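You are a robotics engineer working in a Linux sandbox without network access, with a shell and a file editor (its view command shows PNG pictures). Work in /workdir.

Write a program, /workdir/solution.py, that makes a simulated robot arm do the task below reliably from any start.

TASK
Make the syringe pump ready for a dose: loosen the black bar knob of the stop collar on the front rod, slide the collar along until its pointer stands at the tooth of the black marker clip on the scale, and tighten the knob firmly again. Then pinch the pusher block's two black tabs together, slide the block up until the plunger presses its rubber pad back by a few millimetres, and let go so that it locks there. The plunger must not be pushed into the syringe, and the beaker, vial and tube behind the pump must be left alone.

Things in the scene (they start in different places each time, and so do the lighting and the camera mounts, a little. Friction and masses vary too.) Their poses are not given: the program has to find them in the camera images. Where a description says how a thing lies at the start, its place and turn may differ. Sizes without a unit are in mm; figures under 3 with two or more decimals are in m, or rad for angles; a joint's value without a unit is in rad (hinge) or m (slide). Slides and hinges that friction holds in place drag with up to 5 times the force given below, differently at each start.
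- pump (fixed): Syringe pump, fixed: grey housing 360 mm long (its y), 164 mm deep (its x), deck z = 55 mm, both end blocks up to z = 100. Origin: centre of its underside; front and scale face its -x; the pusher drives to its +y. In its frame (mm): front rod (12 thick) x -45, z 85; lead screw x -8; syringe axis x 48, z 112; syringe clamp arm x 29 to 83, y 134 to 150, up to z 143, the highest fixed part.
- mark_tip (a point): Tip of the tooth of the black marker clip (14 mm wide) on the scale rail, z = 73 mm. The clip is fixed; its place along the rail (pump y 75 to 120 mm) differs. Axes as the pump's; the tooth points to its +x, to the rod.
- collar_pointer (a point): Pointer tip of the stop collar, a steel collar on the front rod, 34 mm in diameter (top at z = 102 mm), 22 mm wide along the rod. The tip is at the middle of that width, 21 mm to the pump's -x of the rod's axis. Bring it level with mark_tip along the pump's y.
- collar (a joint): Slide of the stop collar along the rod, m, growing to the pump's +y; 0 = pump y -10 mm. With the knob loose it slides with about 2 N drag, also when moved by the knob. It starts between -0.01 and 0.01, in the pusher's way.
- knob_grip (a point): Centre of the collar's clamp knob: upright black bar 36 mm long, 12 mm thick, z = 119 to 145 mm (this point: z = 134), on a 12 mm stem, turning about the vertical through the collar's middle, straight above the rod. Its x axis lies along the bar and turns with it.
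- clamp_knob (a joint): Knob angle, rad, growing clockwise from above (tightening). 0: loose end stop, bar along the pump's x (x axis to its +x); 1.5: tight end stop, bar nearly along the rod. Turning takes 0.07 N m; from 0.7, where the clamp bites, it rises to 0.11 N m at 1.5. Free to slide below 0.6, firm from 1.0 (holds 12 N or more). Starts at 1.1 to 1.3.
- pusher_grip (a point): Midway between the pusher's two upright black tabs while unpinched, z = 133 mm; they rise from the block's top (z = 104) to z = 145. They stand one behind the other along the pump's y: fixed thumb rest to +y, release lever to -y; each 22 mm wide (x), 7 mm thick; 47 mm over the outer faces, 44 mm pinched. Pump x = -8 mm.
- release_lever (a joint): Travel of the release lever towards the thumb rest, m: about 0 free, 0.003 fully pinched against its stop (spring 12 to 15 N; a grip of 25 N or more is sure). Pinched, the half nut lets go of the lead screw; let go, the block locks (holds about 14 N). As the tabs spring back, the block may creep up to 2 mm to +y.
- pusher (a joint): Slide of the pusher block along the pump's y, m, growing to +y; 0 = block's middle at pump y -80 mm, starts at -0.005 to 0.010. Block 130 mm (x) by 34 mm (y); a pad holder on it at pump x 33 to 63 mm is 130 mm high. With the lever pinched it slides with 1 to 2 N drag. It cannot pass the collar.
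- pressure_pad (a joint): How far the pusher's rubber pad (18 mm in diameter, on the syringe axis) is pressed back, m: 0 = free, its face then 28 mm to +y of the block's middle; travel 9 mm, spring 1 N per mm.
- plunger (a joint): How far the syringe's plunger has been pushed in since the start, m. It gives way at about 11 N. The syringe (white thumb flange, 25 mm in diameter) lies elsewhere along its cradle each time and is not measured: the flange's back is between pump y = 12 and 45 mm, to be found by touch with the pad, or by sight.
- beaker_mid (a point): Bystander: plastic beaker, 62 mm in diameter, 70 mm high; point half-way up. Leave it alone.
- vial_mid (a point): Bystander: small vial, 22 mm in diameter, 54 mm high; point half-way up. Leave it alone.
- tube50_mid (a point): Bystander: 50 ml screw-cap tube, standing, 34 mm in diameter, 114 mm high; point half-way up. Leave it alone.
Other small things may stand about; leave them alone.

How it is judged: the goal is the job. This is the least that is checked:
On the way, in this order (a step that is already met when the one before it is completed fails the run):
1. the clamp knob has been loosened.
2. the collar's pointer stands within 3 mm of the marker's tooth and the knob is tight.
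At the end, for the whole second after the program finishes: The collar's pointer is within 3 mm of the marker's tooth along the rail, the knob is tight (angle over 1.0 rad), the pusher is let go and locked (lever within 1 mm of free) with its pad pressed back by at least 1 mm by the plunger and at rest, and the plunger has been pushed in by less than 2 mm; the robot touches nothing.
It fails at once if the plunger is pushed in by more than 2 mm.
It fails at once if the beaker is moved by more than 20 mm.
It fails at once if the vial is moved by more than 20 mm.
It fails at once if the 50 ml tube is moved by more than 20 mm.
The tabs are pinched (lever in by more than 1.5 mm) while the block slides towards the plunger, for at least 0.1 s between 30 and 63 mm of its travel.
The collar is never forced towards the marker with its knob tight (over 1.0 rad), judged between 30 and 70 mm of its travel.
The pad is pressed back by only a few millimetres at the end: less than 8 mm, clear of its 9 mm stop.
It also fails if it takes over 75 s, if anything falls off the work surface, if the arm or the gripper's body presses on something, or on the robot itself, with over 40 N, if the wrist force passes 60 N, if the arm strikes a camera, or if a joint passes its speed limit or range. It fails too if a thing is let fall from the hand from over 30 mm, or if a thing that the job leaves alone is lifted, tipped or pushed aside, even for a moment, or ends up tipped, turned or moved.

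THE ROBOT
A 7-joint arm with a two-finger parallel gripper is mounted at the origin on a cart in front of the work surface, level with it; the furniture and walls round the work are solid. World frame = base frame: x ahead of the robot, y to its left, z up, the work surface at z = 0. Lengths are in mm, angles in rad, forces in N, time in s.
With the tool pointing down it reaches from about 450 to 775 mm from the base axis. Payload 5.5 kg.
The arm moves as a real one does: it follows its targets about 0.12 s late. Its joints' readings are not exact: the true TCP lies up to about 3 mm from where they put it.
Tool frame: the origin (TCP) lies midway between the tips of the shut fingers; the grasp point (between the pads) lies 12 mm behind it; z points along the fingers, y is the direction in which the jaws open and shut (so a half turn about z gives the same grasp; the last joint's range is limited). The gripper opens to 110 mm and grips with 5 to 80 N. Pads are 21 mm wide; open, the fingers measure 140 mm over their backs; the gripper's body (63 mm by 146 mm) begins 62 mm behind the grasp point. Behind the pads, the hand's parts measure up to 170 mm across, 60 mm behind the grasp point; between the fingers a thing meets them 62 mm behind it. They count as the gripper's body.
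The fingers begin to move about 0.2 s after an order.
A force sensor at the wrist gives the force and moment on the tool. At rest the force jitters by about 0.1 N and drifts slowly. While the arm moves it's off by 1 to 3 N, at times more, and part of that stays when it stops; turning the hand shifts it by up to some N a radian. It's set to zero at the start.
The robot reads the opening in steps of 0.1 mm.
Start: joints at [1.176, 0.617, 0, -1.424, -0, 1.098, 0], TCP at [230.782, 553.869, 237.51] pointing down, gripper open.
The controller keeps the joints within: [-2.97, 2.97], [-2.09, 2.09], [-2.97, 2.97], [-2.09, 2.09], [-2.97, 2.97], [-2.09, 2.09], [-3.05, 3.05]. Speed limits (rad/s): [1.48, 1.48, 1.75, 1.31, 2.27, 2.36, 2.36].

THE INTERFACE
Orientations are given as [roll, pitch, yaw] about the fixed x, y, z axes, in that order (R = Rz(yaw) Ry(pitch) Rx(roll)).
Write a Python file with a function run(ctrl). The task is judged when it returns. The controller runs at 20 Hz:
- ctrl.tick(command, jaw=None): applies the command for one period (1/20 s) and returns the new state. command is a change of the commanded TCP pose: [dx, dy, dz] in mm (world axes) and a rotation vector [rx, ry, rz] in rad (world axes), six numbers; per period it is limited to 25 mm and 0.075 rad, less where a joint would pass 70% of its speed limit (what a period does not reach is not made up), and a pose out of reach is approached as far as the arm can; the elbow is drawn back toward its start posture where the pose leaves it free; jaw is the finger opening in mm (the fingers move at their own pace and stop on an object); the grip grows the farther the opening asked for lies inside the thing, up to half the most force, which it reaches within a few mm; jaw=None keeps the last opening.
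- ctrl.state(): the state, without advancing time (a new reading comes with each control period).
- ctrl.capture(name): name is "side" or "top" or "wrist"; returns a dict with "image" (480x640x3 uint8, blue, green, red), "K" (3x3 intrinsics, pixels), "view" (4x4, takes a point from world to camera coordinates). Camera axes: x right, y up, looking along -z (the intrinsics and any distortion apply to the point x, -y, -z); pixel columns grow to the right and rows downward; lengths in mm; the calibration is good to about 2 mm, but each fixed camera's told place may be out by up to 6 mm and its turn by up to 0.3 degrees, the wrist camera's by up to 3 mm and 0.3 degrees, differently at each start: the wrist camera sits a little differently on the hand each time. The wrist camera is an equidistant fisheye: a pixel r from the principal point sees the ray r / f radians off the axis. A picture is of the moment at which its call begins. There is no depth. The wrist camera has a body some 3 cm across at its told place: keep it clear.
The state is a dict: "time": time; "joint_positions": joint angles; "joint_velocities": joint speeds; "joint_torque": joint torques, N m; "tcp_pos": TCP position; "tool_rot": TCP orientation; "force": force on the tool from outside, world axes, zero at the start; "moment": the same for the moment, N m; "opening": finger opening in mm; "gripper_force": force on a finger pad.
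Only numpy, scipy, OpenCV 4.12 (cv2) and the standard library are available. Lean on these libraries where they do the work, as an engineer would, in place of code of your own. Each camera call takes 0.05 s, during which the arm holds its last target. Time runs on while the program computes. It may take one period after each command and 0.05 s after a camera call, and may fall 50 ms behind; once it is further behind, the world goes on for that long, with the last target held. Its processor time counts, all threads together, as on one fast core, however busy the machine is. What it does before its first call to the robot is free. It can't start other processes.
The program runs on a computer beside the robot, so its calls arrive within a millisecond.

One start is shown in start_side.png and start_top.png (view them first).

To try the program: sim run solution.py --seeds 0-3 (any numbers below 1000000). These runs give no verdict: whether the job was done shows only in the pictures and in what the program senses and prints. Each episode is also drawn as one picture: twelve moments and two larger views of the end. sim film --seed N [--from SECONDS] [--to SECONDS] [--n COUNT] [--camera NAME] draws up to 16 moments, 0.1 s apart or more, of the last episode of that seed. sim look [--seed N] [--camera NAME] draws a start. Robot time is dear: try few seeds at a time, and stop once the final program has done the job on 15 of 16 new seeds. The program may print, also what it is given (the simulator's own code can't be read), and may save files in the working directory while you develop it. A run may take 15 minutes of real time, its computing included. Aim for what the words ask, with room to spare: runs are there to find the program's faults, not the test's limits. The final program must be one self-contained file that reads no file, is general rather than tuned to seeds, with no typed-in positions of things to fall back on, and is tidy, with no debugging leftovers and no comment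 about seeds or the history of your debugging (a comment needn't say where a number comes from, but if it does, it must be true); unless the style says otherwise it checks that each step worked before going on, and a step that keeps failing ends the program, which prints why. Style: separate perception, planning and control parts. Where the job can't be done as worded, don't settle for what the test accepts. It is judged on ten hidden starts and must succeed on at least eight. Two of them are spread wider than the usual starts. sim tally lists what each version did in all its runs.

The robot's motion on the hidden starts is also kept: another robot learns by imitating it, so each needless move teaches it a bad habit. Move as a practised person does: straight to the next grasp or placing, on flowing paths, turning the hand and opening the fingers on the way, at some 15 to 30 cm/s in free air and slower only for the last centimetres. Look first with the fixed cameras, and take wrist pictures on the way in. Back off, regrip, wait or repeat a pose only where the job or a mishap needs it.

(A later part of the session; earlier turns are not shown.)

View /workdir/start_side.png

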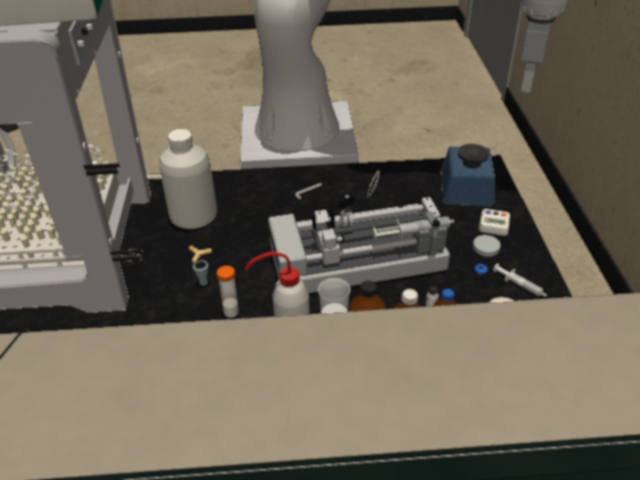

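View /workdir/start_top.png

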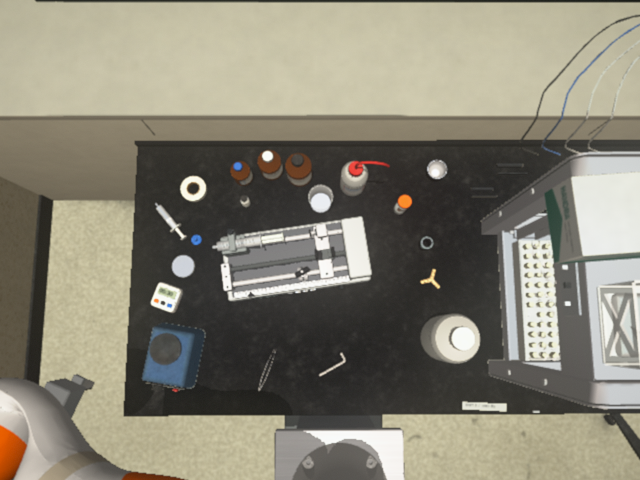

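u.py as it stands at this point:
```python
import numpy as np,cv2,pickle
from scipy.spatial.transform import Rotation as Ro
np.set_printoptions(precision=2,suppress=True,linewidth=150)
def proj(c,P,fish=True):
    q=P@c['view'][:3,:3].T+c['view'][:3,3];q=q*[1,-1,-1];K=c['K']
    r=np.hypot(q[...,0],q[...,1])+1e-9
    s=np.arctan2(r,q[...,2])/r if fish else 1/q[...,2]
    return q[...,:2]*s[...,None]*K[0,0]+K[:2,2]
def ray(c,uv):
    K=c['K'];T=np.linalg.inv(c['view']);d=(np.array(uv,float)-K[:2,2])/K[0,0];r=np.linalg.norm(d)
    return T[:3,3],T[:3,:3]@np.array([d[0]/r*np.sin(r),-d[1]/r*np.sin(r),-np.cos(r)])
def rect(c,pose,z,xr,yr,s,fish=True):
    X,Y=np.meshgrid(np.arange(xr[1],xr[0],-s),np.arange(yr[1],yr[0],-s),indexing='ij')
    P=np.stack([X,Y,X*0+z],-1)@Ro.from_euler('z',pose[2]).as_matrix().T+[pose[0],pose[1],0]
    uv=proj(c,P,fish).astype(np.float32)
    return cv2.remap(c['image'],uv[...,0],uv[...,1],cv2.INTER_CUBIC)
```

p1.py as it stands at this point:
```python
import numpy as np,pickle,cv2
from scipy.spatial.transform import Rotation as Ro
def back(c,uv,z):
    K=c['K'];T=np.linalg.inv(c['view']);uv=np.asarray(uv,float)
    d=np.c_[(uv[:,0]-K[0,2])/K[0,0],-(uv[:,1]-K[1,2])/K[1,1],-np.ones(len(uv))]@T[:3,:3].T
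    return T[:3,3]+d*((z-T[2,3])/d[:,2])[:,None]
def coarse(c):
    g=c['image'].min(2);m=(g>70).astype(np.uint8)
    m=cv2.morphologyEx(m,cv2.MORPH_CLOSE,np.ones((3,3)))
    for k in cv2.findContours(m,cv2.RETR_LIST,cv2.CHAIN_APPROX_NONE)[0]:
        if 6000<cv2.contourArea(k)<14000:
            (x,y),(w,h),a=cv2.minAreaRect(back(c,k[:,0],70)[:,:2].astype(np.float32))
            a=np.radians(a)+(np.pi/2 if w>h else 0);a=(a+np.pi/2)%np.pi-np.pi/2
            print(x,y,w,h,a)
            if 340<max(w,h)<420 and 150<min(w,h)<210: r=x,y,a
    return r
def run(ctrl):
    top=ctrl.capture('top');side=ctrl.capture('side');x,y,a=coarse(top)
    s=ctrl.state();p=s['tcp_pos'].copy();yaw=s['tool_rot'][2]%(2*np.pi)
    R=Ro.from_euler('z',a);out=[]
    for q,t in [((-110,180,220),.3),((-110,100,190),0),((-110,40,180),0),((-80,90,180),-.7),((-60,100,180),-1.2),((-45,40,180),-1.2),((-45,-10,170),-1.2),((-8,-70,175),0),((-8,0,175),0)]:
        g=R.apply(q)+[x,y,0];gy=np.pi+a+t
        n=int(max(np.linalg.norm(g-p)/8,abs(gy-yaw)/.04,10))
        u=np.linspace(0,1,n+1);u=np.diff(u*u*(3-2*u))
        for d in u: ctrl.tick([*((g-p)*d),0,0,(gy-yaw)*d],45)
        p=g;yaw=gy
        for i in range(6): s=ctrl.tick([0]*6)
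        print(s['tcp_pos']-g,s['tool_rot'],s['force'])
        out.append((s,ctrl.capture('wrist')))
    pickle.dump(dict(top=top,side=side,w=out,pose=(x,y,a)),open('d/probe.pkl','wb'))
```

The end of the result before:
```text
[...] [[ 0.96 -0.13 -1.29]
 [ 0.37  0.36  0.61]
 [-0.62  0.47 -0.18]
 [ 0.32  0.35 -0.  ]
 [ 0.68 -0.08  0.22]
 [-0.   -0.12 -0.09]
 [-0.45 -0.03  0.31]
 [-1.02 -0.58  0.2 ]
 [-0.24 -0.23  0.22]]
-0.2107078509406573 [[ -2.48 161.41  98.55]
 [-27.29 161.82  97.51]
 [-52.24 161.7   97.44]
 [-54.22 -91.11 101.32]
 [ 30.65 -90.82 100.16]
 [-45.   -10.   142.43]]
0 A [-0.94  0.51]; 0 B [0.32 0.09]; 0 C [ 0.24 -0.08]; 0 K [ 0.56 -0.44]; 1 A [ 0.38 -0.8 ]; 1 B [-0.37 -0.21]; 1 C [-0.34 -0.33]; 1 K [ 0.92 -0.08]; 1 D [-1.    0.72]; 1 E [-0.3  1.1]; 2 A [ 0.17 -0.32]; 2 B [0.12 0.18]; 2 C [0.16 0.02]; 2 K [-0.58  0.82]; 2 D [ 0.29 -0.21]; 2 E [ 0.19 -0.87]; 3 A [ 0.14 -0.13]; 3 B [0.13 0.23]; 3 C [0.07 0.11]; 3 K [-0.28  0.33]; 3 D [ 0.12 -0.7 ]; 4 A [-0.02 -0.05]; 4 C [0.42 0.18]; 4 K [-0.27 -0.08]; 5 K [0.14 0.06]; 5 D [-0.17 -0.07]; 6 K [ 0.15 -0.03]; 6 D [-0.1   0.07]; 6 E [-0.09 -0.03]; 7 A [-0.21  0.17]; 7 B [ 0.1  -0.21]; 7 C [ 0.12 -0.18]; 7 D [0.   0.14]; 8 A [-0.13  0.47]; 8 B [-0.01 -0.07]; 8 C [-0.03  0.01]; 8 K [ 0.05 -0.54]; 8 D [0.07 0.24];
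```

```bash
cd /workdir; cat > ba3.py <<'E'
exec(open('ba.py').read().split('for sk in')[0])
from scipy.ndimage import map_coordinates
def disc(c,P,sg,R=3.1,search=8,s=.4):
    g=cv2.cvtColor(c['image'],cv2.COLOR_BGR2GRAY).astype(np.float32)
    n=int((search+R+3)/s);a=np.arange(-n,n+1)*s;X,Y=np.meshgrid(a,a)
    uv=proj(c,P+np.stack([X,Y,0*X],-1)).astype(np.float32);p=cv2.remap(g,uv,None,cv2.INTER_CUBIC)
    gy,gx=np.gradient(p,s);m=np.hypot(gx,gy)+15
    k=int(R/s)+3;x,y=X[n-k:n+k+1,n-k:n+k+1],Y[n-k:n+k+1,n-k:n+k+1];r=np.hypot(x,y)+1e-9;w=np.exp(-((r-R)/.5)**2);w/=w.sum()
    sc=-sg*(cv2.filter2D(gx/m,-1,w*x/r)+cv2.filter2D(gy/m,-1,w*y/r));sc[np.hypot(X,Y)>search]=0
    i,j=np.unravel_index(sc.argmax(),sc.shape)
    an=np.linspace(0,2*np.pi,32,endpoint=False);rr=np.arange(R-1.8,R+1.8,.1)
    pr=map_coordinates(p,[i+np.outer(np.sin(an),rr)/s,j+np.outer(np.cos(an),rr)/s],order=1)
    d=np.clip(-sg*np.gradient(pr,axis=1),1e-6,None)**3;e=d@rr/d.sum(1)
    A=np.c_[np.cos(an),np.sin(an),an*0+1];f=least_squares(lambda x:A@x-e,[0,0,np.median(e)],loss='cauchy',f_scale=.1)
    return proj(c,P+[a[j]+f.x[0],a[i]+f.x[1],0]),sc[i,j],f.x[2],np.median(abs(f.fun))
O2=[]
for i,k,uv in O:
    r=disc(W[i][1],P0[names.index(k)],1 if k=='K' else -1);print(i,k,r[0]-uv,np.array(r[1:]));O2.append((i,k,r[0]))
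O=O2
for sk,sd,sr in((1e-3,1e-3,1e-3),(3,1e-3,1e-3),(1e-3,1,1e-3),(1e-3,1,3),(3,1,3)):
  def res(x):
    P=x[9:27].reshape(-1,3);D=x[27:].reshape(-1,6)
    return np.r_[np.concatenate([proj(cam(i,x[:9]+np.r_[D[i],0,0,0]),P[names.index(k)])-uv for i,k,uv in O]),.1*x[:9]/[2,2,2,4,4,4,sk,sk,sk],.1*(D/[sd,sd,sd,sr,sr,sr]).ravel()]
  r=least_squares(res,np.r_[np.zeros(9),np.ravel(P0),np.zeros(54)],x_scale='jac');print(sk,sd,sr,r.x[:9],np.sqrt(np.mean(r.fun[:2*len(O)]**2)));P=r.x[9:27].reshape(-1,3)
  if sd>.1:print(r.x[27:].reshape(-1,6))
  v=P[0]-P[2]+P[4]-P[3];a=np.arctan2(v[1],v[0]);Q=Ro.from_euler('z',-a).apply(P-P[5]*[1,1,0])+[-45,-10,0];print(a,Q)
E
python3 ba3.py
```

```text
[[ 616.49  124.43  101.82]
 [ 592.14  129.9   100.72]
 [ 567.9   134.74  100.86]
 [ 514.75 -112.12  105.64]
 [ 597.69 -128.41  104.84]
 [ 540.44  -34.41  145.44]]
0 A [-2.4   0.34] [0.71 2.58 0.04]
0 B [0.02 0.03] [0.75 2.66 0.07]
0 C [0.06 0.05] [0.75 2.8  0.05]
0 K [-0.14 -0.17] [0.83 3.19 0.08]
1 A [ 0.07 -0.01] [0.77 2.84 0.07]
1 B [ 0.04 -0.01] [0.77 2.84 0.08]
1 C [-0.01 -0.  ] [0.77 2.75 0.05]
1 K [ 0.02 -0.05] [0.76 3.25 0.06]
1 D [-2.64  1.61] [0.82 3.06 0.07]
1 E [-1.48  2.81] [0.72 3.15 0.08]
2 A [-0.11  0.1 ] [0.78 2.85 0.07]
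2 B [-0.19 -0.  ] [0.78 2.77 0.08]
2 C [-0.16 -0.02] [0.78 2.77 0.08]
2 K [ 0.07 -0.  ] [0.79 3.18 0.03]
2 D [0.02 0.01] [0.75 3.12 0.06]
2 E [ 0.18 -0.04] [0.74 3.07 0.05]
3 A [-0.06  0.04] [0.77 2.77 0.06]
3 B [-0.14  0.07] [0.78 2.83 0.11]
3 C [-0.02  0.06] [0.77 2.72 0.05]
3 K [ 0.03 -0.01] [0.79 3.18 0.04]
3 D [-0.   -0.03] [0.82 3.06 0.07]
4 A [-0.05  0.16] [0.71 2.65 0.03]
4 C [0.08 0.09] [0.71 2.64 0.08]
4 K [ 0.05 -0.04] [0.81 3.18 0.03]
5 K [0.16 0.14] [0.81 3.14 0.03]
5 D [0.03 0.02] [0.78 3.08 0.06]
6 K [-0.04 -0.02] [0.81 3.15 0.03]
6 D [ 0.01 -0.01] [0.79 3.05 0.04]
6 E [0.13 0.03] [0.79 3.04 0.03]
7 A [-0.04 -0.01] [0.8  3.01 0.14]
7 B [0.1  0.16] [0.8  3.14 0.1 ]
7 C [-0.13 -0.15] [0.79 3.08 0.1 ]
7 D [0.03 0.1 ] [0.81 3.08 0.06]
8 A [-0.15  0.02] [0.8  2.87 0.08]
8 B [-0.18 -0.13] [0.8  2.97 0.12]
8 C [-0.02  0.16] [0.81 2.88 0.07]
8 K [ 0.5  -0.36] [0.84 3.03 0.07]
8 D [0.05 0.04] [0.82 3.   0.06]
0.001 0.001 0.001 [-0.18 -1.24 -0.43  1.04 -1.1  13.79  0.   -0.   -0.  ] 0.2541310324176185
-0.2091977378832108 [[ -1.09 161.85  99.96]
 [-25.86 161.86 100.17]
 [-50.83 161.88 100.26]
 [-55.26 -91.52 103.92]
 [ 29.4  -91.5  103.75]
 [-45.   -10.   145.08]]
3 0.001 0.001 [-0.06 -2.   -0.62 -0.17 -5.36 14.02  2.11 -1.84 -0.93] 0.21314040664114559
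-0.21021381017101867 [[ -1.23 161.99  98.52]
 [-25.99 161.98  98.69]
 [-50.99 162.01  98.77]
 [-55.4  -91.56 102.16]
 [ 29.37 -91.54 101.92]
 [-45.   -10.   143.72]]
0.001 1 0.001 [ 0.99 -0.98 -0.28  1.5   3.55  7.77  0.    0.    0.  ] 0.07862507573467858
[[ 0.29  0.84  0.88  0.    0.   -0.  ]
 [-0.12  0.08  0.11 -0.   -0.    0.  ]
 [-0.27 -0.5  -0.25 -0.   -0.    0.  ]
 [-0.39 -0.01  0.1  -0.    0.   -0.  ]
 [-0.63  0.02  0.34  0.    0.   -0.  ]
 [ 0.17  0.31 -0.72 -0.   -0.   -0.  ]
 [ 0.49  0.05 -0.97 -0.   -0.   -0.  ]
 [ 0.4  -0.8   0.01 -0.    0.    0.  ]
 [ 0.32 -0.22  0.41  0.    0.   -0.  ]]
-0.2034551295923288 [[ -1.51 161.7   99.4 ]
 [-26.26 161.68  99.57]
 [-51.27 161.71  99.66]
 [-55.18 -91.68 104.39]
 [ 29.67 -91.67 104.06]
 [-45.   -10.   145.36]]
0.001 1 3 [ 0.37 -0.5  -0.15 -0.86  0.38  6.16 -0.    0.    0.  ] 0.056995121942258496
[[ 0.01  0.67  0.25  1.32 -0.63  0.97]
 [-0.36  0.55 -0.05 -1.97 -0.9   0.48]
 [-0.1  -0.15 -0.13 -2.03  0.43  1.09]
 [-0.55 -0.07 -0.01  0.7  -0.97 -0.04]
 [-0.22  0.04  0.01  1.09  1.78  0.45]
 [-0.06  0.11 -0.02  0.14 -0.04 -0.61]
 [ 0.41  0.12 -0.43 -0.85 -0.15 -0.22]
 [ 0.26 -0.63  0.08 -0.97 -0.42  1.12]
 [ 0.69 -0.75  0.26  2.09  1.12  0.22]]
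-0.20287212506997623 [[ -1.25 161.82  99.82]
 [-25.99 161.8   99.93]
 [-51.01 161.84  99.96]
 [-55.08 -91.61 103.8 ]
 [ 29.76 -91.59 103.83]
 [-45.   -10.   145.02]]
3 1 3 [ 0.26 -0.42 -0.13 -0.24  1.41  6.33 -0.25  0.67  0.4 ] 0.055826580109698404
[[-0.04  0.66  0.24  1.17 -0.66  1.39]
 [-0.36  0.56 -0.06 -2.   -0.96  0.77]
 [-0.06 -0.14 -0.13 -1.96  0.64  1.27]
 [-0.54 -0.11 -0.03  1.15 -1.    0.17]
 [-0.21  0.11 -0.02  1.19  1.71  0.45]
 [-0.08  0.1   0.04  0.24 -0.06 -0.51]
 [ 0.41  0.11 -0.46 -0.78 -0.14 -0.46]
 [ 0.19 -0.65  0.13 -1.01 -0.28  0.64]
 [ 0.75 -0.72  0.25  1.88  1.54 -0.17]]
-0.20301209547827953 [[ -1.18 161.87  99.98]
 [-25.92 161.86 100.08]
 [-50.94 161.9  100.09]
 [-55.05 -91.69 103.72]
 [ 29.89 -91.66 103.78]
 [-45.   -10.   145.03]]
```

```bash
cd /workdir; cat > ba4.py <<'E'
import io,contextlib
with contextlib.redirect_stdout(io.StringIO()): exec(open('ba3.py').read().replace('((1e-3,1e-3,1e-3),(3,1e-3,1e-3),(1e-3,1,1e-3),(1e-3,1,3),(3,1,3))','((1e-3,1,3),)'))
D=r.x[27:].reshape(-1,6);C=[cam(i,r.x[:9]+np.r_[D[i],0,0,0]) for i in range(9)]
R=Ro.from_euler('z',a);o=P[1]-R.apply([-26,170,100]);pose=(o[0],o[1],a);Q=R.inv().apply(P-o);print(Q);by=Q[3,1]
def box(x0,x1,y0,y1,z0,z1):
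    V=np.array([[x,y,z] for x in(x0,x1) for y in(y0,y1) for z in(z0,z1)],float)
    return [np.linspace(V[i],V[j],8) for i in range(8) for j in range(i) if (V[i]!=V[j]).sum()==1]
t=np.linspace(0,6.3,40)
L=box(-19,3,by+10,by+17,104,145)+box(-19,3,by-30,by-23,104,145)+box(-65,65,by-17,by+17,103,104)+[np.c_[48+9*np.cos(t),t*0+by+28,112+9*np.sin(t)]]
out=[]
for i in(2,6,7,8):
    im=cv2.resize((255*(C[i]['image']/255)**.6).astype(np.uint8),None,fx=4,fy=4,interpolation=cv2.INTER_CUBIC)
    for l in L: cv2.polylines(im,[np.int32((proj(C[i],R.apply(l)+o)+.5)*4)],False,(0,0,255))
    out.append(cv2.getRectSubPix(im,(800,800),tuple(proj(C[i],R.apply([10,by,120])+o)*4)))
cv2.imwrite('m.png',np.vstack([np.hstack(out[:2]),np.hstack(out[2:])]))
o_=[rect(C[i],pose,73,(-90,-55),(95,135),.1) for i in (0,1,2,3,4,5,7,8)]
for k in o_: k[::50,::5]=(0,0,255);k[::5,::50]=(0,0,255)
cv2.imwrite('m2.png',np.vstack([np.hstack(o_[:4]),np.hstack(o_[4:])]))
E
python3 ba4.py
```

View /workdir/m.png

View /workdir/m2.png

```text
[[ -1.26 170.02  99.89]
 [-26.   170.   100.  ]
 [-51.02 170.04 100.03]
 [-55.09 -83.42 103.87]
 [ 29.76 -83.39 103.9 ]
 [-45.01  -1.8  145.09]]
```

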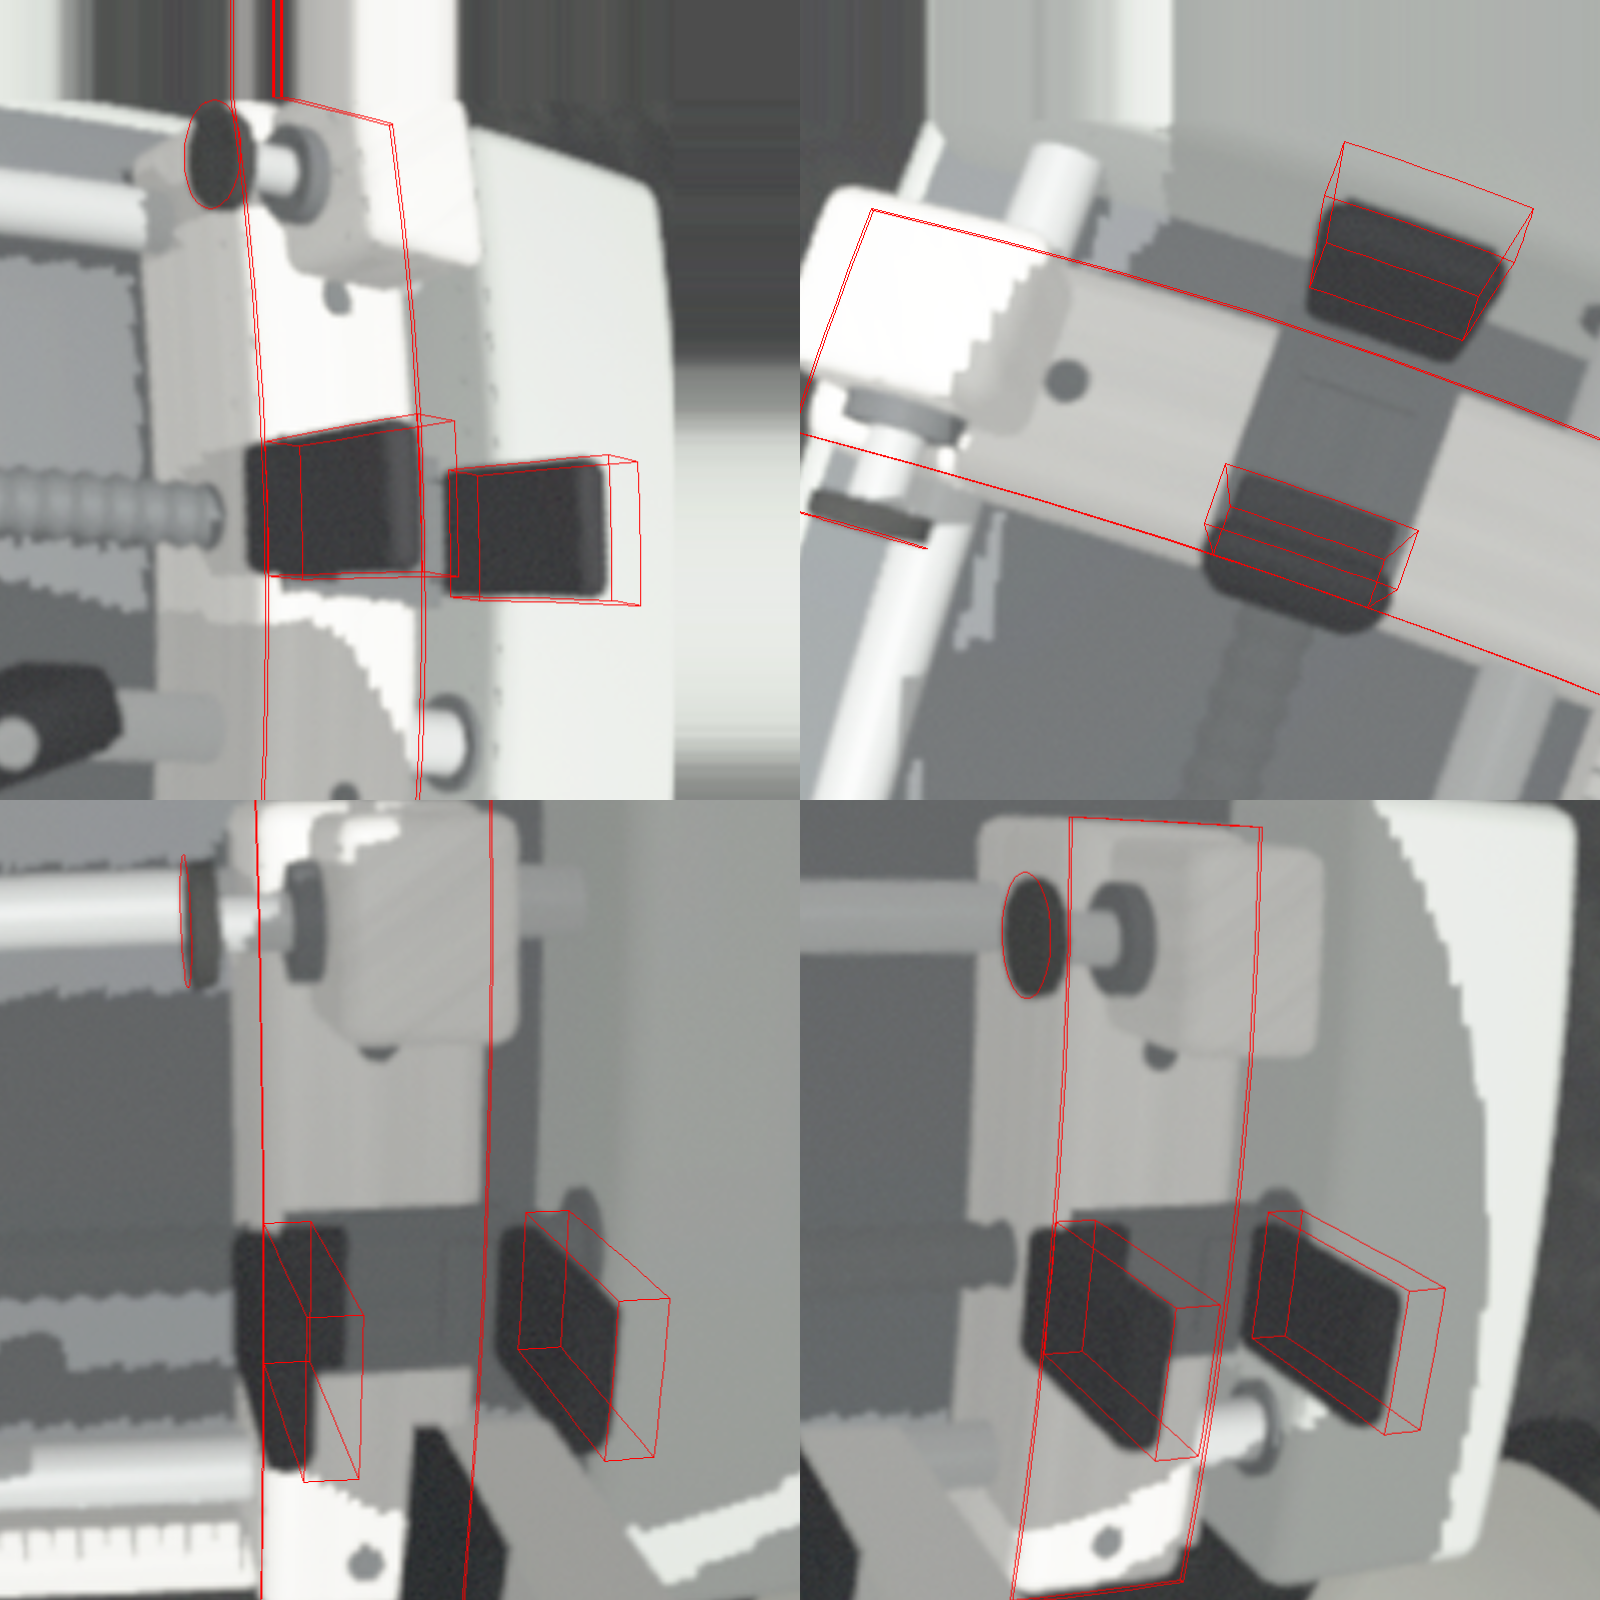

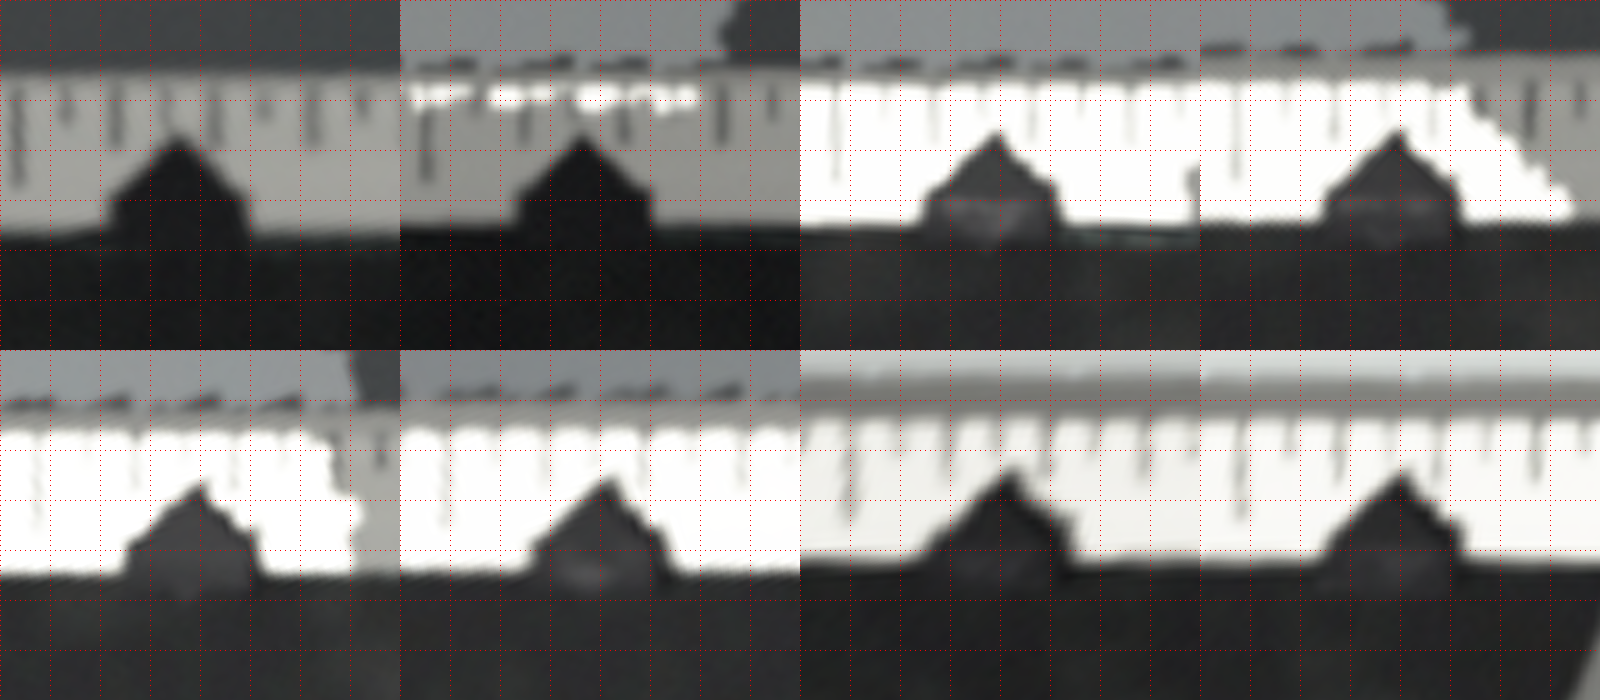

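```bash
cd /workdir; cat > solution.py <<'E'
"""Make a syringe pump ready: set the stop collar to the marker, then bring the pusher to the plunger.

Lengths are in mm, angles in rad.  A hand pose is [x, y, z, yaw] with the tool pointing down.
"""
import cv2
import numpy as np
from scipy.interpolate import BSpline
from scipy.linalg import block_diag
from scipy.ndimage import map_coordinates
from scipy.optimize import least_squares
from scipy.spatial.transform import Rotation

cv2.setNumThreads(1)

# The pump's build, in its own frame.
ROD_X, TABS_X = -45.0, -8.0
SYRINGE_X, SYRINGE_Z = 48.0, 112.0
END_SCREWS = np.array([[-1.0, 170.0, 100.0], [-26.0, 170.0, 100.0], [-51.0, 170.0, 100.0]])
PUSHER_SCREWS_X, PUSHER_TOP = (-55.0, 30.0), 104.0
DISC_RADIUS = 3.0                       # screw heads, and the bright dot on the knob
KNOB_TOP, KNOB_THICKNESS = 145.0, 12.0
TABS_PINCHED = 44.0
TOOTH_X, TOOTH_Z = -68.5, 70.2          # tip of the tooth's outline on the scale
FLANGE_RADIUS, PAD_RADIUS, PAD_REACH = 12.5, 9.0, 28.0
COLLAR_RANGE, PUSHER_RANGE = (-20.0, 0.0), (-85.0, -70.0)
MARKER_RANGE, FLANGE_RANGE = (75.0, 120.0), (12.0, 45.0)
TOP_FACES = [                           # x0, x1, y0, y1, z, brightness; lowest first
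    (-82, 82, -180, 180, 55, 0.9),      # housing
    (-62, 74, -125, 170, 55, 0.5),      # deck
    (-14, -2, -125, 160, 85, 0.3),      # lead screw
    (-51, -39, -125, 160, 85, 0.9),     # front rod
    (39, 51, -125, 40, 85, 0.9),        # rear rod
    (-76, 76, -180, -126, 100, 1.0),    # motor block
    (-60, 8, 160, 180, 100, 1.0),       # end block
    (-65, 65, -94, -60, 104, 0.9),      # pusher
    (37, 59, 30, 200, 112, 0.9),        # syringe
]


class StepFailed(Exception):
    """A step did not work; the message says why."""


# ---------------------------------------------------------------- perception

def transform(shift, rotvec):
    matrix = np.eye(4)
    matrix[:3, :3] = cv2.Rodrigues(np.array(rotvec, float))[0]
    matrix[:3, 3] = shift
    return matrix


def project(points, to_camera, K, fisheye=True):
    q = (points @ to_camera[:3, :3].T + to_camera[:3, 3]) * [1, -1, -1]
    if fisheye:
        r = np.hypot(q[..., 0], q[..., 1]) + 1e-9
        scale = np.arctan2(r, q[..., 2]) / r
    else:
        scale = 1 / q[..., 2]
    return q[..., :2] * scale[..., None] * np.diag(K)[:2] + K[:2, 2]


class View:
    """A one-channel picture together with the camera's pose in the pump's frame."""

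    def __init__(self, image, K, to_camera, fisheye=True):
        self.image, self.K, self.to_camera, self.fisheye = image, K, to_camera, fisheye
        self.eye = np.linalg.inv(to_camera)[:3, 3]

    def pixel(self, points):
        return project(np.asarray(points, float), self.to_camera, self.K, self.fisheye)

    def sees(self, point, margin=10):
        u, v = self.pixel(point)
        rows, cols = self.image.shape
        return margin < u < cols - margin and margin < v < rows - margin

    def slant(self, point):
        """Tangent of the angle between the line of sight and the vertical."""
        sight = self.eye - point
        return np.hypot(*sight[:2]) / sight[2]

    def onto_plane(self, points, z):
        """Where the lines of sight through the points meet the level plane at z."""
        sight = points - self.eye
        return (self.eye + sight * (z - self.eye[2]) / sight[:, 2:])[:, :2]

    def patch(self, centre, half_cells, step):
        """The picture resampled on a level grid round centre, indexed [x, y]."""
        x, y = np.meshgrid(*(np.arange(-n, n + 1) * step for n in half_cells), indexing="ij")
        pixels = self.pixel(centre + np.stack([x, y, np.zeros_like(x)], -1))
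        return cv2.remap(self.image, pixels.astype(np.float32), None, cv2.INTER_CUBIC,
                         borderMode=cv2.BORDER_REPLICATE)


def grey(shot):
    return cv2.cvtColor(shot["image"], cv2.COLOR_BGR2GRAY).astype(np.float32)


def locate_pump(shot):
    """Rough pump pose (x, y, yaw) from the top camera, by matching a drawing of its top faces."""
    image = cv2.GaussianBlur(np.sqrt(grey(shot)), (0, 0), 1.0)
    level = 80.0

    def match(place, yaw, reach, step):
        frame = transform([*place, 0], [0, 0, yaw])
        view = View(image, shot["K"], shot["view"] @ frame, fisheye=False)
        half = (np.array([100, 205]) / step).astype(int)
        drawing = np.zeros(2 * half + 1, np.float32)
        for x0, x1, y0, y1, z, brightness in TOP_FACES:
            face = np.array([[x0, y0, z], [x0, y1, z], [x1, y1, z], [x1, y0, z]], float)
            cells = view.onto_plane(face, level) / step + half
            cv2.fillConvexPoly(drawing, np.int32(np.round(cells[:, ::-1])), brightness)
        spare = (np.array(reach) / step).astype(int)
        scores = cv2.matchTemplate(view.patch([0, 0, level], half + spare, step),
                                   cv2.GaussianBlur(drawing, (0, 0), 0.8), cv2.TM_CCOEFF_NORMED)
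        best = np.unravel_index(scores.argmax(), scores.shape)
        return scores[best], place + frame[:2, :2] @ ((best - spare) * step), yaw

    def best_match(place, yaws, reach, step):
        return max((match(place, yaw, reach, step) for yaw in yaws), key=lambda m: m[0])

    middle_of_reach = np.array([600.0, 0.0])
    _, place, yaw = best_match(middle_of_reach, np.arange(-0.9, 0.91, 0.1), (240, 320), 7.0)
    score, place, yaw = best_match(place, yaw + np.arange(-0.075, 0.08, 0.015), (20, 20), 2.5)
    if score < 0.5:
        raise StepFailed(f"the pump is not in the top picture (match {score:.2f})")
    return place[0], place[1], yaw


def find_outline(view, centre, points, normals, reach):
    """Find a level outline near centre and return where it is, or None.

    points are xy offsets from centre, normals point from dark to bright, reach is the search's
    half size in x and y.  Only edge directions are matched, so shadows matter little.
    """
    step = 0.4
    half = np.ceil(np.abs(points).max(0) / step).astype(int) + 4
    spare = np.ceil(np.broadcast_to(reach, 2) / step).astype(int)
    patch = view.patch(centre, half + spare, step)
    gradient = np.dstack(np.gradient(patch, step))
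    gradient /= np.linalg.norm(gradient, axis=2, keepdims=True) + 8
    kernel = np.zeros((*(2 * half + 1), 2), np.float32)
    np.add.at(kernel, tuple((np.round(points / step).astype(int) + half).T), normals / len(points))
    scores = cv2.matchTemplate(gradient, kernel, cv2.TM_CCORR)
    best = np.unravel_index(scores.argmax(), scores.shape)
    if scores[best] < 0.65:
        return None

    across = np.linspace(-1.5, 1.5, 21)
    cells = (points[:, None] + normals[:, None] * across[:, None]) / step + half + best
    profiles = map_coordinates(patch, cells.transpose(2, 0, 1), order=1, mode="nearest")
    steepness = np.clip(np.gradient(profiles, axis=1), 1e-3, None) ** 3
    edges = steepness @ across / steepness.sum(1)
    closed = np.linalg.norm(normals.mean(0)) < 0.1      # a closed outline may also swell with glare
    design = np.c_[normals, np.full(len(points), float(closed))]
    weights = np.ones(len(points))
    for _ in range(5):
        weighted = design.T * weights
        fit = np.linalg.solve(weighted @ design + 0.05 * np.eye(3), weighted @ edges)
        misfit = np.abs(design @ fit - edges)
        weights = 1 / (1 + (misfit / 0.15) ** 2)
    if np.median(misfit) > 0.25:
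        return None
    return centre + np.r_[(best - spare) * step + fit[:2], 0]


RING = np.c_[np.cos(np.arange(32) * np.pi / 16), np.sin(np.arange(32) * np.pi / 16)]


def find_disc(view, centre, bright, reach):
    if not view.sees(centre):
        return None
    return find_outline(view, centre, RING * DISC_RADIUS, -RING if bright else RING, reach)


def find_screw_row(view):
    """Offset of the end block's three screws from where they were expected, or None."""
    if not all(view.sees(screw, 25) for screw in END_SCREWS) or view.slant(END_SCREWS[1]) > 1.1:
        return None
    points = np.vstack([RING * DISC_RADIUS + (screw - END_SCREWS[1])[:2] for screw in END_SCREWS])
    found = find_outline(view, END_SCREWS[1], points, np.tile(RING, (3, 1)), 24)
    return None if found is None else found - END_SCREWS[1]


def find_marker(view):
    """Pump y of the marker's tooth, a dark right-angled point on the bright scale, or None."""
    centre = np.array([TOOTH_X, np.mean(MARKER_RANGE), TOOTH_Z])
    if not view.sees(centre) or view.slant(centre) > 0.9:
        return None
    side = np.r_[-np.linspace(1, 5.5, 10), np.linspace(1, 5.5, 10)]
    normals = np.c_[np.ones_like(side), np.sign(side)] / np.sqrt(2)
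    found = find_outline(view, centre, np.c_[-np.abs(side), side], normals,
                         (2, np.ptp(MARKER_RANGE) / 2 + 12))
    return None if found is None else found[1]


def find_face(view, y, reach, radius, facing, bright):
    """Pump y of a round face on the syringe axis that looks along facing * y, or None."""
    centre = np.array([SYRINGE_X, y, SYRINGE_Z])
    if not view.sees(centre, 30):
        return None
    sight = view.eye - centre
    # The face's outline is its far rim if the camera sees the face, else its near rim.
    middle = np.arctan2(sight[2], sight[0]) + (np.pi if sight[1] * facing > 0 else 0)
    angles = middle + np.arcsin(np.linspace(-0.85, 0.85, 24))
    rim = centre + radius * np.c_[np.cos(angles), np.zeros_like(angles), np.sin(angles)]
    points = view.onto_plane(rim, SYRINGE_Z) - centre[:2]
    normals = np.gradient(points, axis=0)[:, ::-1] * [1, -1]
    normals *= facing * np.sign(normals[:, 1:]) / np.linalg.norm(normals, axis=1, keepdims=True)
    found = find_outline(view, centre, points, -normals if bright else normals, (0.8, reach))
    return None if found is None else found[1]


def find_flange(view, shot):
    """Pump y of the back of the plunger's flange, or None."""
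    y = np.mean(FLANGE_RANGE)
    if view.slant(np.array([SYRINGE_X, y, SYRINGE_Z])) > 0.7:
        return None
    # Brightness plus warmth sets the cream plunger off from the bluish deck, also in shadow.
    warmth = shot["image"].astype(np.float32) @ np.float32([-3, 1, 3])
    view = View(warmth, view.K, view.to_camera)
    y = find_face(view, y, np.ptp(FLANGE_RANGE) / 2 + 8, FLANGE_RADIUS, -1, bright=True)
    return None if y is None else find_face(view, y, 3, FLANGE_RADIUS, -1, bright=True)


def find_knob_angle(view, centre):
    """Knob angle from the black bar's outline round its dot, or None."""
    if not view.sees(centre, 50) or view.slant(centre) > 0.5:
        return None
    step, half = 0.5, 60
    patch = cv2.GaussianBlur(view.patch(centre, (half, half), step), (0, 0), 1)
    on_bar = tuple((np.round(RING * 4.8 / step).astype(int) + half).T)
    dark = np.uint8(patch < 1.4 * np.median(patch[on_bar]) + 12)
    cv2.circle(dark, (half, half), int(5 / step), 1, -1)
    dark = cv2.morphologyEx(dark, cv2.MORPH_OPEN, cv2.getStructuringElement(cv2.MORPH_ELLIPSE, (15, 15)))
    if not dark[half, half]:
        return None
    labels = cv2.connectedComponents(dark)[1]
    _, size, degrees = cv2.minAreaRect(np.float32(np.argwhere(labels == labels[half, half]) * step))
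    if not (32 < max(size) < 50 and 10 < min(size) < 21):
        return None
    return -np.radians(degrees + (90 if size[1] > size[0] else 0)) % np.pi


class Readings:
    """Repeated readings of one fixed quantity; its value is that of the largest agreeing group."""

    def __init__(self, name, tolerance):
        self.name, self.tolerance, self.values = name, tolerance, []

    def add(self, value):
        if value is not None:
            self.values.append(value)

    def agreeing(self):
        values = np.array(self.values)
        return max((values[np.abs(values - v) < self.tolerance] for v in values), key=len, default=[])

    @property
    def known(self):
        return len(self.agreeing()) >= 2

    @property
    def value(self):
        if not self.known:
            raise StepFailed(f"{self.name} could not be measured")
        return float(np.median(self.agreeing()))


class Pump:
    """What is known of the pump, refined with each wrist picture by an iterated Kalman filter.

    State: the pump's x, y, z and yaw, the collar's y, the pusher's y, and the six errors of the
    wrist camera's mount.  Each picture has six more errors of its own, for the play in the arm.
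    """
    COLLAR, PUSHER = 4, 5
    KNOB_DOT = 3                        # index among the landmarks
    ARM_PLAY = np.array([0.6, 0.6, 0.6, 0.002, 0.002, 0.002])
    PIXEL_NOISE = 0.2

    def __init__(self, x, y, yaw):
        self.state = np.r_[x, y, 0, yaw, np.mean(COLLAR_RANGE), np.mean(PUSHER_RANGE), np.zeros(6)]
        self.covariance = np.diag(np.r_[10, 10, 2, 0.03, 10, 10, [2.0] * 3, [0.004] * 3] ** 2)
        self.sightings = np.zeros(6, int)
        self.marker = Readings("the marker's place", 1.0)
        self.flange = Readings("the plunger's place", 1.0)
        self.knob_start = Readings("the knob's angle", 0.06)

    yaw = property(lambda self: self.state[3])
    collar = property(lambda self: self.state[self.COLLAR])
    pusher = property(lambda self: self.state[self.PUSHER])
    collar_known = property(lambda self: self.sightings[self.KNOB_DOT] >= 2)
    pusher_known = property(lambda self: self.sightings[self.KNOB_DOT + 1:].sum() >= 2)

    def to_world(self, point):
        return (self._frame(self.state) @ np.r_[point, 1])[:3]

    def from_world(self, point):
        return np.linalg.solve(self._frame(self.state), np.r_[point, 1])[:3]

    def moved(self, part, y):
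        """Note that a sliding part (COLLAR or PUSHER) has been moved to about y."""
        self.state[part] = y
        self.covariance[part, :] = self.covariance[:, part] = 0
        self.covariance[part, part] = 4.0 ** 2

    def observe(self, shot):
        """Take in a wrist picture; return it as a View, and which landmarks it showed."""
        view = View(grey(shot), shot["K"], self._to_camera(shot, self.state, 0))
        pixels = self._detect(view)
        to_camera = self._fuse(shot, pixels) if pixels else None
        if to_camera is None:
            return view, set()
        view = View(view.image, view.K, to_camera)
        if len(pixels) >= 2:
            self.marker.add(find_marker(view))
            self.flange.add(find_flange(view, shot))
        return view, set(pixels)

    @staticmethod
    def _frame(state):
        return transform(state[:3], [0, 0, state[3]])

    def _to_camera(self, shot, state, play):
        error = state[6:12] + play
        return transform(error[:3], error[3:]) @ shot["view"] @ self._frame(state)

    def _landmarks(self, state):
        return np.vstack([END_SCREWS, [ROD_X, state[self.COLLAR], KNOB_TOP],
                          *([x, state[self.PUSHER], PUSHER_TOP] for x in PUSHER_SCREWS_X)])

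    def _detect(self, view):
        offset = np.zeros(3) if self.sightings.any() else find_screw_row(view)
        if offset is None:
            return {}
        reaches = [5] * 3 + [5 if self.collar_known else 20] + [5 if self.pusher_known else 16] * 2
        found = [find_disc(view, point + offset, i == self.KNOB_DOT, reach)
                 for i, (point, reach) in enumerate(zip(self._landmarks(self.state), reaches))]
        return {i: view.pixel(point) for i, point in enumerate(found) if point is not None}

    def _fuse(self, shot, pixels):
        """Update the state; return the picture's camera pose, or None if the picture doesn't fit."""
        ids, seen, n = list(pixels), np.array(list(pixels.values())), len(self.state)
        prior = np.r_[self.state, np.zeros(6)]
        spread = block_diag(np.linalg.cholesky(self.covariance), np.diag(self.ARM_PLAY))

        def misfit(deviation):
            x = prior + spread @ deviation
            expected = project(self._landmarks(x)[ids], self._to_camera(shot, x, x[n:]), shot["K"])
            return np.concatenate([(expected - seen).ravel() / self.PIXEL_NOISE, deviation])

        fit = least_squares(misfit, np.zeros(n + 6), method="lm", ftol=1e-3, xtol=1e-3)
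        if fit.cost > 40:
            return None
        x = prior + spread @ fit.x
        self.state = x[:n]
        self.covariance = (spread @ np.linalg.solve(fit.jac.T @ fit.jac, spread.T))[:n, :n]
        self.sightings[ids] += 1
        return self._to_camera(shot, x, x[n:])


# ------------------------------------------------------------------ planning

PERIOD = 0.05
GRIP_Z, CLEAR_Z = 122.0, 175.0          # fingertip heights: on the knob or tabs, and well above
KNOB_LOOSE, KNOB_TIGHT = 0.3, 1.35
KNOB_START_RANGE = (1.1, 1.3)
KNOB_OPENING, TABS_OPENING = 38.0, 68.0
PAD_PRESS = 3.5                         # the block creeps a little further when let go
FREE_SPEED, SLIDE_SPEED, ARRIVAL_SPEED = 280.0, 130.0, 35.0
ACCELERATION = 650.0
TURN_SPEED, TURN_LEVER = 1.15, 120.0    # a turn counts as this many mm of path per rad


def hand_pose(pump, x, y, z, knob_angle=0.0):
    """Hand pose at a point of the pump, with the jaws across a bar at the given knob angle."""
    return np.r_[pump.to_world([x, y, z]), np.pi + pump.yaw - knob_angle]


def at_height(pose, z):
    return np.r_[pose[:2], z, pose[3]]


def way_in(start, goal):
    """Guide poses for a sweep high over the pump, in view of it, that curves down onto the goal."""
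    back = (start - goal) * min(1.0, 130 / max(np.linalg.norm((start - goal)[:2]), 1))
    return [at_height(goal + back, CLEAR_Z + 25), at_height(goal, CLEAR_Z + 10), at_height(goal, KNOB_TOP)]


def hop(start, goal):
    """Guide poses for an arch that leaves one upright grip and comes down on another."""
    return [at_height(start, KNOB_TOP), at_height(start, CLEAR_Z + 5),
            at_height(goal, CLEAR_Z + 5), at_height(goal, KNOB_TOP)]


class Trajectory:
    """A smooth timed path from the first pose to the last, drawn towards the guide poses between."""

    def __init__(self, poses, speed, gentle):
        degree = min(2, len(poses) - 1)
        knots = np.r_[np.zeros(degree), np.linspace(0, 1, len(poses) - degree + 1), np.ones(degree)]
        self.poses = BSpline(knots, np.array(poses), degree)(np.linspace(0, 1, 200))
        steps = np.diff(self.poses, axis=0) * [1, 1, 1, TURN_LEVER]
        lengths = np.linalg.norm(steps, axis=1) + 1e-9
        travel = np.linalg.norm(steps[:, :3], axis=1)
        if gentle:
            speed = np.minimum(speed, ARRIVAL_SPEED + 5 * (travel.sum() - travel.cumsum()))
        least_time = np.maximum(travel / speed, np.abs(steps[:, 3]) / TURN_LEVER / TURN_SPEED) + 1e-9
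        bend = np.linalg.norm(np.diff(steps / lengths[:, None], axis=0), axis=1) / lengths[1:]
        limit = np.minimum((lengths / least_time)[1:], np.sqrt(1.5 * ACCELERATION / (bend + 1e-9)))
        pace = np.r_[0, limit, 0]
        along = np.r_[0, lengths.cumsum()]
        pace = np.sqrt((pace ** 2 + 2 * ACCELERATION * np.abs(along[:, None] - along)).min(1))
        self.times = np.r_[0, np.cumsum(2 * lengths / (pace[1:] + pace[:-1]))]
        self.duration = self.times[-1]

    def __call__(self, time):
        return np.array([np.interp(time, self.times, column) for column in self.poses.T])


# ------------------------------------------------------------------- control

FORCE_LIMIT = 40.0


class Arm:
    """Follows trajectories, works the fingers and watches the wrist force."""

    def __init__(self, ctrl):
        self.ctrl = ctrl
        self.state = ctrl.state()
        self.target = self.pose

    @property
    def pose(self):
        return np.r_[self.state["tcp_pos"], self.state["tool_rot"][2] % (2 * np.pi)]

    def tick(self, target=None, jaw=None):
        change = np.zeros(4) if target is None else target - self.target
        change /= max(1.0, np.linalg.norm(change[:3]) / 20, abs(change[3]) / 0.07)
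        self.target = self.target + change
        self.state = self.ctrl.tick([*change[:3], 0, 0, change[3]], jaw)
        if np.linalg.norm(self.state["force"]) > FORCE_LIMIT:
            raise StepFailed("the hand met too much resistance")

    def move(self, goal, speed, guide=None, jaw=None, look=None, gentle=True):
        """Move to goal(), which may change on the way as look() takes pictures."""
        planned = goal()
        guides = guide(self.target, planned) if guide else []
        path = Trajectory([self.target, *guides, planned], speed, gentle)
        correction, ticks = np.zeros(4), 0
        while ticks * PERIOD < path.duration or np.abs((goal() - self.target) * [1, 1, 1, 30]).max() > 0.2:
            ticks += 1
            correction += 0.35 * (goal() - planned - correction)
            self.tick(path(ticks * PERIOD) + correction, jaw)
            if look and ticks % 4 == 0 and ticks * PERIOD < path.duration - 0.1:
                look()

    def grip(self, width):
        """Close firmly on a thing of the given width; return whether it is held."""
        for ticks in range(40):
            before = self.state["opening"]
            self.tick(jaw=max(width - 12, 0))
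            if ticks > 5 and abs(self.state["opening"] - before) < 0.15 and self.state["gripper_force"] > 25:
                break
        return self.holds(width)

    def holds(self, width):
        return abs(self.state["opening"] - width) < 2 and self.state["gripper_force"] > 20

    def release(self, opening, clear):
        """Open the fingers, returning as soon as they are wider than clear."""
        for _ in range(40):
            self.tick(jaw=opening)
            if self.state["opening"] > clear:
                return
        raise StepFailed("the fingers did not open")


# ------------------------------------------------------------------- the job

class Job:
    def __init__(self, ctrl):
        self.ctrl = ctrl
        self.arm = Arm(ctrl)
        self.pump = Pump(*locate_pump(ctrl.capture("top")))
        self.lead = 0.0

    def look(self):
        return self.pump.observe(self.ctrl.capture("wrist"))

    def hand_y(self):
        return self.pump.from_world(self.arm.pose[:3])[1]

    def survey(self):
        pump = self.pump
        if np.linalg.norm(pump.from_world(self.arm.pose[:3])[:2] - END_SCREWS[1, :2]) > 260:
            return
        view, seen = self.look()
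        if Pump.KNOB_DOT in seen:
            pump.knob_start.add(find_knob_angle(view, np.array([ROD_X, pump.collar, KNOB_TOP])))

    def watch_collar(self):
        self.pump.moved(Pump.COLLAR, self.hand_y() + self.lead)
        _, seen = self.look()
        if Pump.KNOB_DOT in seen:
            self.lead = self.pump.collar - self.hand_y()
        print("collar", seen, self.pump.collar, self.lead)

    def watch_pusher(self):
        pump = self.pump
        pump.moved(Pump.PUSHER, self.hand_y() + self.lead)
        view, seen = self.look()
        pad = find_face(view, pump.pusher + PAD_REACH, 4, PAD_RADIUS, 1, bright=False)
        print("pusher", seen, pump.pusher, self.hand_y(), pad and pad - PAD_REACH)

    def do(self):
        arm, pump = self.arm, self.pump
        angle = lambda: pump.knob_start.value if pump.knob_start.known else np.mean(KNOB_START_RANGE)
        arm.move(lambda: hand_pose(pump, ROD_X, pump.collar, GRIP_Z, angle()), FREE_SPEED, way_in, KNOB_OPENING, self.survey)
        print(pump.state, pump.sightings, pump.knob_start.values, pump.marker.values, pump.flange.values)
        if not pump.collar_known: return
        print(arm.grip(KNOB_THICKNESS))
        arm.move(lambda: hand_pose(pump, ROD_X, pump.collar, GRIP_Z, KNOB_LOOSE), SLIDE_SPEED)
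        arm.move(lambda: hand_pose(pump, ROD_X, pump.marker.value - self.lead, GRIP_Z, KNOB_LOOSE), SLIDE_SPEED, look=self.watch_collar)
        arm.move(lambda: hand_pose(pump, ROD_X, pump.marker.value - self.lead, GRIP_Z, KNOB_TIGHT), SLIDE_SPEED)
        arm.release(TABS_OPENING, 20)
        self.watch_collar()
        arm.move(lambda: hand_pose(pump, TABS_X, pump.pusher + 0.5, GRIP_Z), FREE_SPEED, hop, look=self.look)
        print(pump.state, pump.sightings, np.array(pump.marker.values), np.array(pump.flange.values))
        print(arm.grip(TABS_PINCHED))
        self.lead = 0
        arm.move(lambda: hand_pose(pump, TABS_X, pump.flange.value - PAD_REACH + PAD_PRESS, GRIP_Z), SLIDE_SPEED, look=self.watch_pusher)
        arm.release(TABS_OPENING, 55)
        up = at_height(arm.target, CLEAR_Z)
        arm.move(lambda: up, FREE_SPEED, gentle=False, look=self.watch_pusher)
        self.watch_pusher()
        print(pump.collar - pump.marker.value, pump.pusher + PAD_REACH - pump.flange.value, np.array(pump.flange.values))


def run(ctrl):
    try:
        Job(ctrl).do()
    except StepFailed as failure:
        print("Stopped:", failure)
E
cat > tail.txt <<'E'

_run=run
def run(ctrl):
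    import pickle,time
    np.set_printoptions(precision=3,suppress=True,linewidth=160)
    class C:
        log=[]
        def state(s): return ctrl.state()
        def tick(s,c,jaw=None):
            r=ctrl.tick(c,jaw);s.log.append(('tick',c,jaw,r));return r
        def capture(s,n):
            st=ctrl.state();r=ctrl.capture(n);s.log.append(('cap',n,r,st));return r
    c=C()
    try: _run(c)
    finally:
        name='d/log_%d.pkl'%(int(abs(c.log[0][2]['view'][0,3])*1000)%100000);print(name)
        pickle.dump(c.log,open(name,'wb'))
E
cat > off.py <<'E'
from u import *
import solution as S,time
d=pickle.load(open('d/probe.pkl','rb'))
t=time.process_time();p=S.locate_pump(d['top']);print(p,time.process_time()-t)
for i in range(1,5):
    c=dict(d['top']);c['image']=cv2.imread(f'pics/look_{i}.png');print(S.locate_pump(c))
P=S.Pump(*p);np.set_printoptions(precision=3)
for s,c in d['w']:
    t=time.process_time();v,seen=P.observe(c);t=time.process_time()-t
    print(round(t,3),seen,P.state,S.find_knob_angle(v,np.array([-45,P.collar,145])),S.find_marker(v),S.find_flange(v,c),S.find_face(v,P.pusher+28,4,9,1,False))
E
python3 off.py
```

```text
(np.float64(588.6800785503383), np.float64(-43.071868684097346), np.float64(-0.2150000000000002)) 0.07906137300000005
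(np.float64(588.6800785503383), np.float64(-43.071868684097346), np.float64(-0.2150000000000002))
(np.float64(558.1328955655912), np.float64(53.20564358546741), np.float64(0.21499999999999964))
(np.float64(540.4080159230009), np.float64(64.38846920618015), np.float64(-0.14500000000000018))
(np.float64(520.5025308228804), np.float64(97.88753796490586), np.float64(0.044999999999999776))
0.04 {0, 1, 2, 3, 4} [587.015 -42.381  -0.751  -0.197  -3.    -84.445  -0.031   0.141  -0.74   -0.002   0.      0.   ] None 115.85808542659605 None None
0.035 {0, 1, 2, 3, 4, 5} [586.577 -40.764  -0.569  -0.199  -2.526 -83.956   1.108  -0.344  -0.683  -0.003  -0.001   0.002] None 116.32487227533296 None -56.68858387181767
0.022 {0, 1, 2, 3, 4, 5} [586.161 -40.248  -0.572  -0.201  -2.652 -84.183   1.601  -0.682  -0.776  -0.003  -0.001   0.004] 1.2490457873276737 115.94955990368678 None None
0.02 {0, 1, 2, 3, 4} [585.84  -41.006  -0.538  -0.201  -2.621 -84.239   0.913  -0.585  -0.709  -0.002  -0.001   0.004] 1.3171222434815788 115.82915064559639 None None
0.023 {0, 2, 3} [585.45  -41.454  -0.556  -0.202  -2.665 -84.307   0.435  -0.428  -0.686  -0.002  -0.      0.005] None 115.92173441639034 42.942870914662144 None
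0.021 {3, 4} [585.388 -41.378  -0.502  -0.202  -2.621 -84.322   0.589  -0.408  -0.623  -0.002  -0.      0.005] 1.1760051989018607 115.57388509023892 None None
0.025 {3, 4, 5} [585.248 -41.292  -0.49   -0.203  -2.606 -84.329   0.708  -0.376  -0.599  -0.002  -0.      0.006] 1.222025321618216 115.61938641681692 None -56.359717184895146
0.027 {0, 1, 2, 4} [584.862 -41.637  -0.461  -0.205  -2.567 -84.297   0.357  -0.548  -0.616  -0.002  -0.001   0.008] None 115.89827758571059 43.15248982153348 -56.483779054148116
0.026 {0, 1, 2, 3, 4} [584.727 -41.778  -0.414  -0.206  -2.53  -84.234   0.242  -0.706  -0.623  -0.002  -0.001   0.009] None 116.02578090070925 44.46658632255849 -56.50094655376763
```

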